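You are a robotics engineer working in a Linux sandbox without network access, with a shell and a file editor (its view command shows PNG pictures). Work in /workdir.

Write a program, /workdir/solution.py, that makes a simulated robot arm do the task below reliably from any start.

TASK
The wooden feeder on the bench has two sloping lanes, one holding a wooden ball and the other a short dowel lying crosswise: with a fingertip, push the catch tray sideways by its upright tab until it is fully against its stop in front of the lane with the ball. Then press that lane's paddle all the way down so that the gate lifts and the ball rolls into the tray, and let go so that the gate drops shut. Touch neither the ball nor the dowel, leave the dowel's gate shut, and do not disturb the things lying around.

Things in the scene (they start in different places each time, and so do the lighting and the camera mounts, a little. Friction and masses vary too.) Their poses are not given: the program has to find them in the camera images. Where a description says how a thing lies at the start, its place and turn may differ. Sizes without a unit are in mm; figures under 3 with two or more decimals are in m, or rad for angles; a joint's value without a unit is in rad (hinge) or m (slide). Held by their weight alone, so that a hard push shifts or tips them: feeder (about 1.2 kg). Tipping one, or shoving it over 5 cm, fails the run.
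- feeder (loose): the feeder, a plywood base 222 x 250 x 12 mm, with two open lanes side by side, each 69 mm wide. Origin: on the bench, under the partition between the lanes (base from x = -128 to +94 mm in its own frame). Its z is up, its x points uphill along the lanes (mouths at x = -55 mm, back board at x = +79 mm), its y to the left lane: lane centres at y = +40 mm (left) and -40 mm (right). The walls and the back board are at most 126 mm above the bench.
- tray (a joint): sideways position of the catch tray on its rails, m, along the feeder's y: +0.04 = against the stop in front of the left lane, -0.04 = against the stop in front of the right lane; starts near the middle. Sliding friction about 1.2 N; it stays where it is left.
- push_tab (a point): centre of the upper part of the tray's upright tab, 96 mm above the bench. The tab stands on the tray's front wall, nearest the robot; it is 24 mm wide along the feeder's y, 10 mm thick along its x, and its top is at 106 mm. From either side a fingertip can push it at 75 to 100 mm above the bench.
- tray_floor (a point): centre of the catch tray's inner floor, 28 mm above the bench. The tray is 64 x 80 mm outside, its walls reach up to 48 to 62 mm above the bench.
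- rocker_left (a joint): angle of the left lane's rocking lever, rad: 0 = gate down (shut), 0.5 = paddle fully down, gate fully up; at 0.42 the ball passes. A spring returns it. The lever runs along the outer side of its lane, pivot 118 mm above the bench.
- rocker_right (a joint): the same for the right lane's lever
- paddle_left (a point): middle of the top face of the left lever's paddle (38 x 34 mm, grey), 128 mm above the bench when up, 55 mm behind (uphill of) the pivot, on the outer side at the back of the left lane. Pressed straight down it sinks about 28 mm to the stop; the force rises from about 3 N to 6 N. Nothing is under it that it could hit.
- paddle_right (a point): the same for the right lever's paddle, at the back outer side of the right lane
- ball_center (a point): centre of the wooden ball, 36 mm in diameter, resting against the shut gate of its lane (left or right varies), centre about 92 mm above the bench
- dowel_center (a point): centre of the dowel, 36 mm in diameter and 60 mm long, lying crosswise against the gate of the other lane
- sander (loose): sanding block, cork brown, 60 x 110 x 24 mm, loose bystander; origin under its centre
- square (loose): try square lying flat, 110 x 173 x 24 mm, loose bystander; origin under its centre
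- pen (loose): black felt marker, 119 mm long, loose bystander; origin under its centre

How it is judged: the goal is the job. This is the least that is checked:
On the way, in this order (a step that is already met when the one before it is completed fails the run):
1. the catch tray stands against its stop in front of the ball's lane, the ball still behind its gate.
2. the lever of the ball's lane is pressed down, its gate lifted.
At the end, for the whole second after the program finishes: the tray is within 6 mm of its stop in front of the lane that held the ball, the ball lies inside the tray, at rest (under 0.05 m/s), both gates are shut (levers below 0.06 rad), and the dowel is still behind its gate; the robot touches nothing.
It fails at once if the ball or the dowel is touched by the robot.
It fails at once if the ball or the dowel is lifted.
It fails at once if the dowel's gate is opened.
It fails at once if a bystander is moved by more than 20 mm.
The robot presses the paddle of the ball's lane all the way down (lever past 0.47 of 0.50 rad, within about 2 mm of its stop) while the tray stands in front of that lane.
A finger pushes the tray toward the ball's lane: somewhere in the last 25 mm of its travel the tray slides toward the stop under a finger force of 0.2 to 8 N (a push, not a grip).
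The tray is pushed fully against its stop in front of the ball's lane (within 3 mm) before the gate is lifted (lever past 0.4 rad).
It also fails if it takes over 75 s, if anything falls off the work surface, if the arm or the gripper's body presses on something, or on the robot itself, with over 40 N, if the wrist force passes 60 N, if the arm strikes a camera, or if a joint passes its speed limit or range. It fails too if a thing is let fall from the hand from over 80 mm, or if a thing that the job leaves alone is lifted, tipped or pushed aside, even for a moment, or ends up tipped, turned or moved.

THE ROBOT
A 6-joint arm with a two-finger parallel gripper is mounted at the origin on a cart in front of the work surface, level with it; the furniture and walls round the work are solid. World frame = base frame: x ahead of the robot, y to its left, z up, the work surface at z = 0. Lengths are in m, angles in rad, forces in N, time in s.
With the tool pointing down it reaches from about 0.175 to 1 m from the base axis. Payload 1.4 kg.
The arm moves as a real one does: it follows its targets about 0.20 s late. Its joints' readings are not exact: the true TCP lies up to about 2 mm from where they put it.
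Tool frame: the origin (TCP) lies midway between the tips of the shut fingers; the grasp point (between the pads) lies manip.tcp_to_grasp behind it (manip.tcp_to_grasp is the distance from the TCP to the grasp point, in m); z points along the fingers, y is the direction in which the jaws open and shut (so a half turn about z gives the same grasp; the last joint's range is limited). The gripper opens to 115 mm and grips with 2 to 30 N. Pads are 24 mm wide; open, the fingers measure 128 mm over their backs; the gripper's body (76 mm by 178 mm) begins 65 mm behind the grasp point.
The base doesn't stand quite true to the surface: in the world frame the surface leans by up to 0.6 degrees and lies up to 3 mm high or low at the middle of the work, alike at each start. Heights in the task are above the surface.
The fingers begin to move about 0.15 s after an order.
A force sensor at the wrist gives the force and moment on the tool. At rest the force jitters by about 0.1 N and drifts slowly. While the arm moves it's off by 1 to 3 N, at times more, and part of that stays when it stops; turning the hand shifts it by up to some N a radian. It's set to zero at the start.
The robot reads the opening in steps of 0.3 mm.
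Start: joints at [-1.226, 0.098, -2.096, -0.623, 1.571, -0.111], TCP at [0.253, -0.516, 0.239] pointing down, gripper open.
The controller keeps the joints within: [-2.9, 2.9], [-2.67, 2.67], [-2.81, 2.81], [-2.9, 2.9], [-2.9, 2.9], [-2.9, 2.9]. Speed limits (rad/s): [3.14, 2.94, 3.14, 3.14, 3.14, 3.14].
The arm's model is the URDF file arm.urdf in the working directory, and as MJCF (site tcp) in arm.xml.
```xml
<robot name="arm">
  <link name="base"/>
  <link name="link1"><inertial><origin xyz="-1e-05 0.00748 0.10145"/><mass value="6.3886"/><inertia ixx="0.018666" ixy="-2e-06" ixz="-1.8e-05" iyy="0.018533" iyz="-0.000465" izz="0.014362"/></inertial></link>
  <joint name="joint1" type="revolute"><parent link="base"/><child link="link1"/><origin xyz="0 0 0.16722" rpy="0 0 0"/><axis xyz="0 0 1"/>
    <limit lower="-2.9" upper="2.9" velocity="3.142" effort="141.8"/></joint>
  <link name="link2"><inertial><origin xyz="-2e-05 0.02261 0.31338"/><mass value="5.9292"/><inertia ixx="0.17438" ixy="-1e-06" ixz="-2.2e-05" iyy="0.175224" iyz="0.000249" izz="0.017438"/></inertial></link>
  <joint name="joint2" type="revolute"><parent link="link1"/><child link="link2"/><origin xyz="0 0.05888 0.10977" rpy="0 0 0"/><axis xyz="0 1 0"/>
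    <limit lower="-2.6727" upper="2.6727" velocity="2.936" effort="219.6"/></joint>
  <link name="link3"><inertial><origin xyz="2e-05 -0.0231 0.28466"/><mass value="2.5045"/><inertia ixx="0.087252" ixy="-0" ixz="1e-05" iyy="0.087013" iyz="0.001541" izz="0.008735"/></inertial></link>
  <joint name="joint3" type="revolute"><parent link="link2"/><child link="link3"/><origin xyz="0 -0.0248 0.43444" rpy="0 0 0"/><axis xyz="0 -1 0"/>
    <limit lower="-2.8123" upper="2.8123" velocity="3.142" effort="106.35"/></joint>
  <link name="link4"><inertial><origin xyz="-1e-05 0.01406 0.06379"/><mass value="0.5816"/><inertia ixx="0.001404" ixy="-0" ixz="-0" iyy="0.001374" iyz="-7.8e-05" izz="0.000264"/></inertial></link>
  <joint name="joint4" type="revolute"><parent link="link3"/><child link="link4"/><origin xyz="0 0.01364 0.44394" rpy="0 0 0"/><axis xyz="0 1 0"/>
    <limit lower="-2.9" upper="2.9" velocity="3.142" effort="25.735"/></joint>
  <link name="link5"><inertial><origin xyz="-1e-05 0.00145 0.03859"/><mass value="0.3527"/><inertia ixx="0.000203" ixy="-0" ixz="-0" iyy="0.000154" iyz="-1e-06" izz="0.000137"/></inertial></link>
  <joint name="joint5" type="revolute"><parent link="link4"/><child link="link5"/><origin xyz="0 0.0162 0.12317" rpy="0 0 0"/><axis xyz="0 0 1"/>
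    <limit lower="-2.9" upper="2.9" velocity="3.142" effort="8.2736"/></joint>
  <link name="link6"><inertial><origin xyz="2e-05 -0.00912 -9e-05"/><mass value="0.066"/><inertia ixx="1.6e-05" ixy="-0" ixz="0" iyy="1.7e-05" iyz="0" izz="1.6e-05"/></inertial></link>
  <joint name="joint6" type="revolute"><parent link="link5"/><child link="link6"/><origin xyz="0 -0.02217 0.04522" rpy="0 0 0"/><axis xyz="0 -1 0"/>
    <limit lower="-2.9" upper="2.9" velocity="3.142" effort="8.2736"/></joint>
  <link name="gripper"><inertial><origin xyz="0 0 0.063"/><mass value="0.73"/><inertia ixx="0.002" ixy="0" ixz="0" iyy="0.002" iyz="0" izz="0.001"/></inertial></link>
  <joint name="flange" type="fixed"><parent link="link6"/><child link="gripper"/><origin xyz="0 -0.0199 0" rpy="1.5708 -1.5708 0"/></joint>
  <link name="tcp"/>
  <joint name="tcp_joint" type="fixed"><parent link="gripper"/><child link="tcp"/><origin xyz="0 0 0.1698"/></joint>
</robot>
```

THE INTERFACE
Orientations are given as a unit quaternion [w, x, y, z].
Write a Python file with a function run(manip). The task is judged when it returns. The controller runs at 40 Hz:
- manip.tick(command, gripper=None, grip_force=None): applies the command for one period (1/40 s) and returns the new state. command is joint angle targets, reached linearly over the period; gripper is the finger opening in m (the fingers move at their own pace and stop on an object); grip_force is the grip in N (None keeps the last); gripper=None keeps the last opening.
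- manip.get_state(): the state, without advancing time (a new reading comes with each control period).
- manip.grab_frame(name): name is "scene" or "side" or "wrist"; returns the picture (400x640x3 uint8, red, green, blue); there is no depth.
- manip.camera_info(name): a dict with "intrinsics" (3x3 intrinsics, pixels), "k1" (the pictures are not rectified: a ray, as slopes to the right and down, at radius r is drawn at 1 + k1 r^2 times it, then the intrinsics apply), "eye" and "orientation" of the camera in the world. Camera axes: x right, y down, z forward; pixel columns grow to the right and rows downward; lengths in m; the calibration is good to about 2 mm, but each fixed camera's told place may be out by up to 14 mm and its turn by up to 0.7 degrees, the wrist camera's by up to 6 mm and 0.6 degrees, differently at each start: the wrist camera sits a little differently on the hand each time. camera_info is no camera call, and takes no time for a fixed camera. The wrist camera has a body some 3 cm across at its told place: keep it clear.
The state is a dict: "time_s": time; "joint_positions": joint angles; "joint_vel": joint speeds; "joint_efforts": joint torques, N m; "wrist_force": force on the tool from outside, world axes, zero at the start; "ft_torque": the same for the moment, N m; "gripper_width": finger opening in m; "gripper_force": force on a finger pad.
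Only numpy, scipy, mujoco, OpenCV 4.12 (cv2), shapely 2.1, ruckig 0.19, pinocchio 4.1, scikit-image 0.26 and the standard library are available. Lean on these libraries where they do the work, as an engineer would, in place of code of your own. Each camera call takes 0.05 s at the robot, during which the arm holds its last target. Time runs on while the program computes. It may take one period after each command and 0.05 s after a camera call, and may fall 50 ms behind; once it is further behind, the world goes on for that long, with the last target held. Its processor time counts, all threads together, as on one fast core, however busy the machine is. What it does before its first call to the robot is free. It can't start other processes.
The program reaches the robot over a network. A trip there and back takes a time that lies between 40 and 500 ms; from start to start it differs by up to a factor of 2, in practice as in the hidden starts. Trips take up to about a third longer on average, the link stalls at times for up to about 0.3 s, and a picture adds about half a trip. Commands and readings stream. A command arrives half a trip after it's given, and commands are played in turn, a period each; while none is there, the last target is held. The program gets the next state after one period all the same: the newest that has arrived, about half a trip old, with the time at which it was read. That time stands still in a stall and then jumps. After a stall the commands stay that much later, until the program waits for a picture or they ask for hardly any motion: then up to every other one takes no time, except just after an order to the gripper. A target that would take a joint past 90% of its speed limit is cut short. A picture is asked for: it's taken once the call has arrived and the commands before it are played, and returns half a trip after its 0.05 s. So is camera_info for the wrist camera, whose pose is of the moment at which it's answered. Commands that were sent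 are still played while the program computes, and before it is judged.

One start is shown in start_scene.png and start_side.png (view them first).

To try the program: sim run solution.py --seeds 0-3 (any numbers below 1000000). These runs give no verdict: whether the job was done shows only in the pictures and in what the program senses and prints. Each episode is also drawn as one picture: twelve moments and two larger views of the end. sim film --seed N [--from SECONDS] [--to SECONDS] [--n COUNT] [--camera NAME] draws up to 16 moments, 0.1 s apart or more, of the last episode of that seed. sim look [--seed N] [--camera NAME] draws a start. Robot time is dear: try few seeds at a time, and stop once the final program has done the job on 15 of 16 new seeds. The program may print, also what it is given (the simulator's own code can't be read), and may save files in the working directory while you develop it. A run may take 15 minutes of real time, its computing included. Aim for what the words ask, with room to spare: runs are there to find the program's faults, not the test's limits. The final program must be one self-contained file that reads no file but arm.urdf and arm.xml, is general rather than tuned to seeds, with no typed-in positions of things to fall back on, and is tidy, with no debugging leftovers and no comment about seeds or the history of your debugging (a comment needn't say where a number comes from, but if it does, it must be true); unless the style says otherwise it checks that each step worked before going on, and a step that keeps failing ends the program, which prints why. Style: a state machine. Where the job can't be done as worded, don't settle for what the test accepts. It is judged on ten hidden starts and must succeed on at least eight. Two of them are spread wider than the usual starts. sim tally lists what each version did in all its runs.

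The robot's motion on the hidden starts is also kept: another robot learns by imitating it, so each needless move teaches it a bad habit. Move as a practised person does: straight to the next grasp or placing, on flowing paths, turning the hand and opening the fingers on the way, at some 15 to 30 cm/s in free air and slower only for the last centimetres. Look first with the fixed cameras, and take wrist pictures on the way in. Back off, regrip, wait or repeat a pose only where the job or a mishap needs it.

View /workdir/start_scene.png

View /workdir/start_side.png

```bash
cd /workdir; ls -la; cat arm.xml; sim --help; nproc
```

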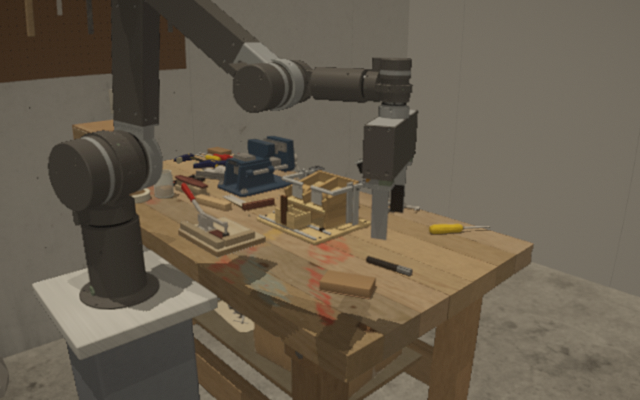

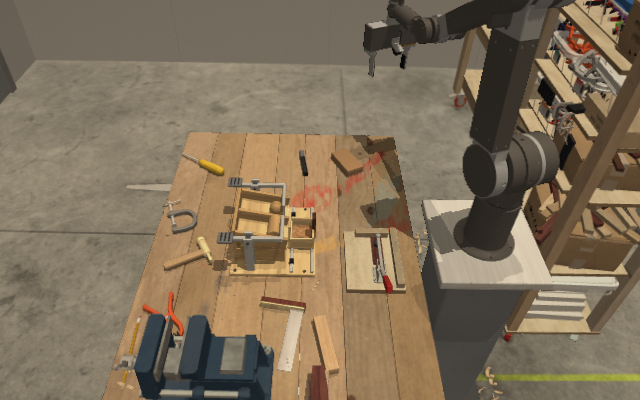

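```text
total 648
drwxr-xr-x  3 agent agent   4096 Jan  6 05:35 .
drwxr-xr-x 23 root  root    4096 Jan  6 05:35 ..
-rw-r--r--  1 agent agent   3050 Jan  1  1970 arm.urdf
-rw-r--r--  1 agent agent   2087 Jan  1  1970 arm.xml
drwxr-xr-x  2 agent agent   4096 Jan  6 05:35 pics
-rw-r--r--  1 agent agent 304125 Jan  1  1970 start_scene.png
-rw-r--r--  1 agent agent 331879 Jan  1  1970 start_side.png
<mujoco model="arm">
  <compiler angle="radian" eulerseq="XYZ"/>
  <worldbody>
    <body name="link1" pos="0 0 0.16722" euler="0 0 0">
      <joint name="joint1" axis="0 0 1" range="-2.9 2.9" armature="4.1"/>
      <inertial pos="-1e-05 0.00748 0.10145" mass="6.3886" fullinertia="0.018666 0.018533 0.014362 -2e-06 -1.8e-05 -0.000465"/>
      <body name="link2" pos="0 0.05888 0.10977" euler="0 0 0">
        <joint name="joint2" axis="0 1 0" range="-2.6727 2.6727" armature="10.9"/>
        <inertial pos="-2e-05 0.02261 0.31338" mass="5.9292" fullinertia="0.17438 0.175224 0.017438 -1e-06 -2.2e-05 0.000249"/>
        <body name="link3" pos="0 -0.0248 0.43444" euler="0 0 0">
          <joint name="joint3" axis="0 -1 0" range="-2.8123 2.8123" armature="3.72"/>
          <inertial pos="2e-05 -0.0231 0.28466" mass="2.5045" fullinertia="0.087252 0.087013 0.008735 -0 1e-05 0.001541"/>
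          <body name="link4" pos="0 0.01364 0.44394" euler="0 0 0">
            <joint name="joint4" axis="0 1 0" range="-2.9 2.9" armature="0.237"/>
            <inertial pos="-1e-05 0.01406 0.06379" mass="0.5816" fullinertia="0.001404 0.001374 0.000264 -0 -0 -7.8e-05"/>
            <body name="link5" pos="0 0.0162 0.12317" euler="0 0 0">
              <joint name="joint5" axis="0 0 1" range="-2.9 2.9" armature="0.0234"/>
              <inertial pos="-1e-05 0.00145 0.03859" mass="0.3527" fullinertia="0.000203 0.000154 0.000137 -0 -0 -1e-06"/>
              <body name="link6" pos="0 -0.02217 0.04522" euler="0 0 0">
                <joint name="joint6" axis="0 -1 0" range="-2.9 2.9" armature="0.0195"/>
                <inertial pos="2e-05 -0.00912 -9e-05" mass="0.066" fullinertia="1.6e-05 1.7e-05 1.6e-05 -0 0 0"/>
                <body name="gripper" pos="0 -0.0199 0" euler="1.5708 -1.5708 0">
                  <inertial pos="0 0 0.063" mass="0.73" diaginertia="0.002 0.002 0.001"/>
                  <site name="tcp" pos="0 0 0.1698"/>
                </body>
              </body>
            </body>
          </body>
        </body>
      </body>
    </body>
  </worldbody>
</mujoco>usage: sim [-h] {run,look,film,tally} ...

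positional arguments:
  {run,look,film,tally}

options:
  -h, --help            show this help message and exit
4
```

```bash
cd /workdir; for c in run look film tally; do sim $c --help; done; ls pics; python -c "
import cv2
for n,b in (('side',(200,160,340,290)),('scene',(240,140,400,260))):
    im=cv2.imread(f'start_{n}.png');print(im.shape);cv2.imwrite(f'/tmp/{n}.png',cv2.resize(im[b[1]:b[3],b[0]:b[2]],None,fx=7,fy=7,interpolation=cv2.INTER_CUBIC))"
```

View /tmp/side.png

View /tmp/scene.png

```text
usage: sim run [-h] [--seeds SEEDS] [--film] program

positional arguments:
  program

options:
  -h, --help     show this help message and exit
  --seeds SEEDS
  --film
usage: sim look [-h] [--seed SEED] [--camera CAMERA]

options:
  -h, --help       show this help message and exit
  --seed SEED
  --camera CAMERA
usage: sim film [-h] [--seed SEED] [--from START] [--to STOP] [--n N]
                [--camera CAMERA]

options:
  -h, --help       show this help message and exit
  --seed SEED
  --from START
  --to STOP
  --n N
  --camera CAMERA
usage: sim tally [-h] [program]

positional arguments:
  program

options:
  -h, --help  show this help message and exit
(400, 640, 3)
(400, 640, 3)
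```

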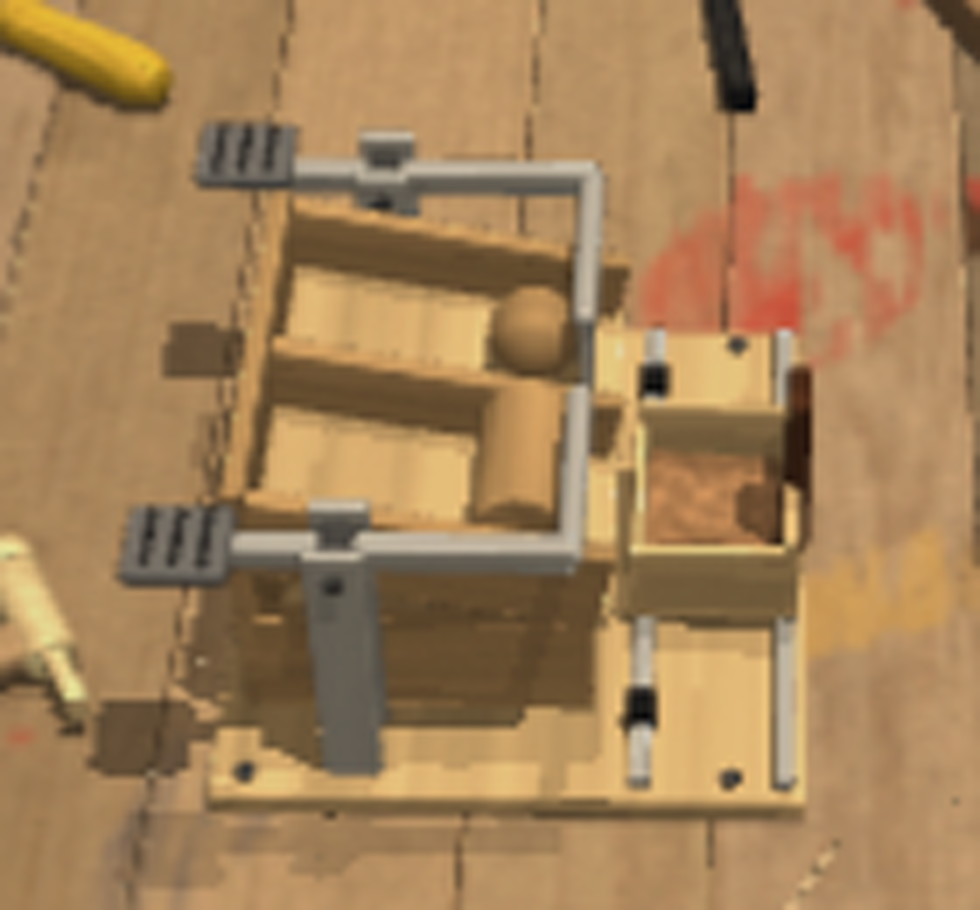

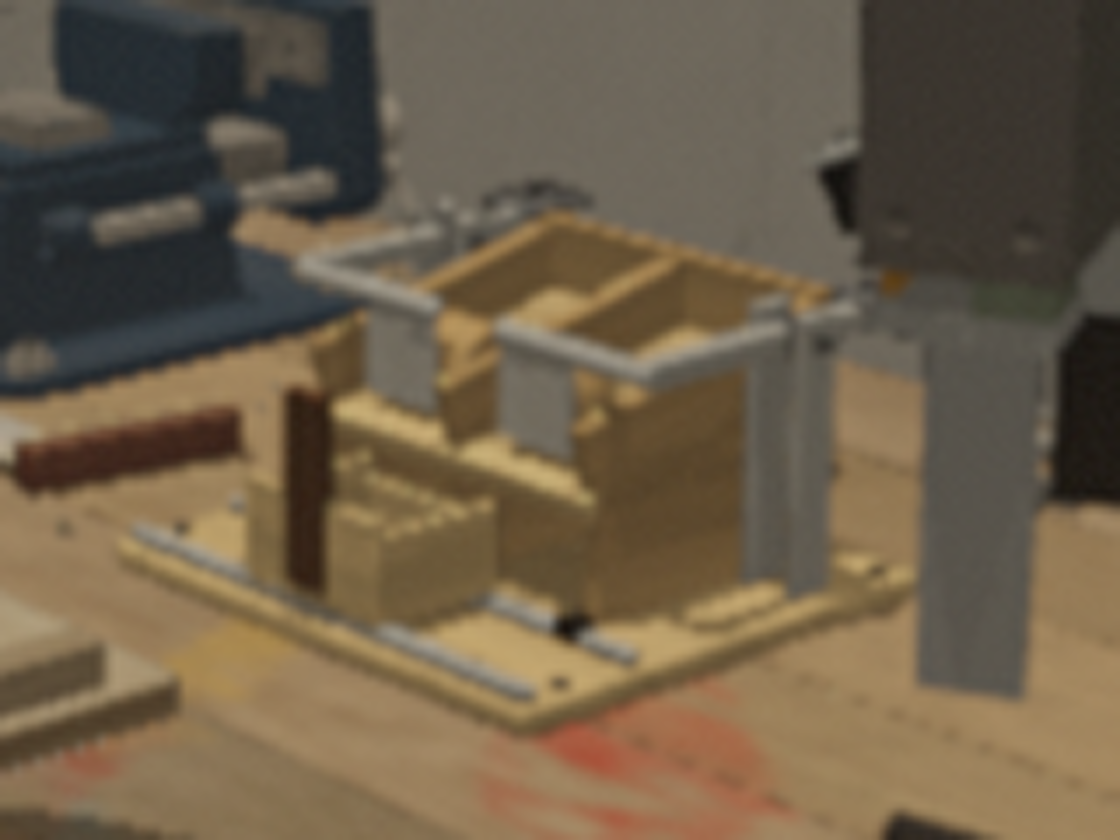

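```bash
cd /workdir; for s in 1 2 3 4 5 6 7 8; do sim look --seed $s --camera side; done; sim look --seed 1 --camera wrist; sim look --seed 1; ls pics
```

```text
picture: /workdir/pics/look_1.png
picture: /workdir/pics/look_2.png
picture: /workdir/pics/look_3.png
picture: /workdir/pics/look_4.png
picture: /workdir/pics/look_5.png
picture: /workdir/pics/look_6.png
picture: /workdir/pics/look_7.png
picture: /workdir/pics/look_8.png
picture: /workdir/pics/look_9.png
picture: /workdir/pics/look_10.png
look_1.png
look_10.png
look_2.png
look_3.png
look_4.png
look_5.png
look_6.png
look_7.png
look_8.png
look_9.png
```

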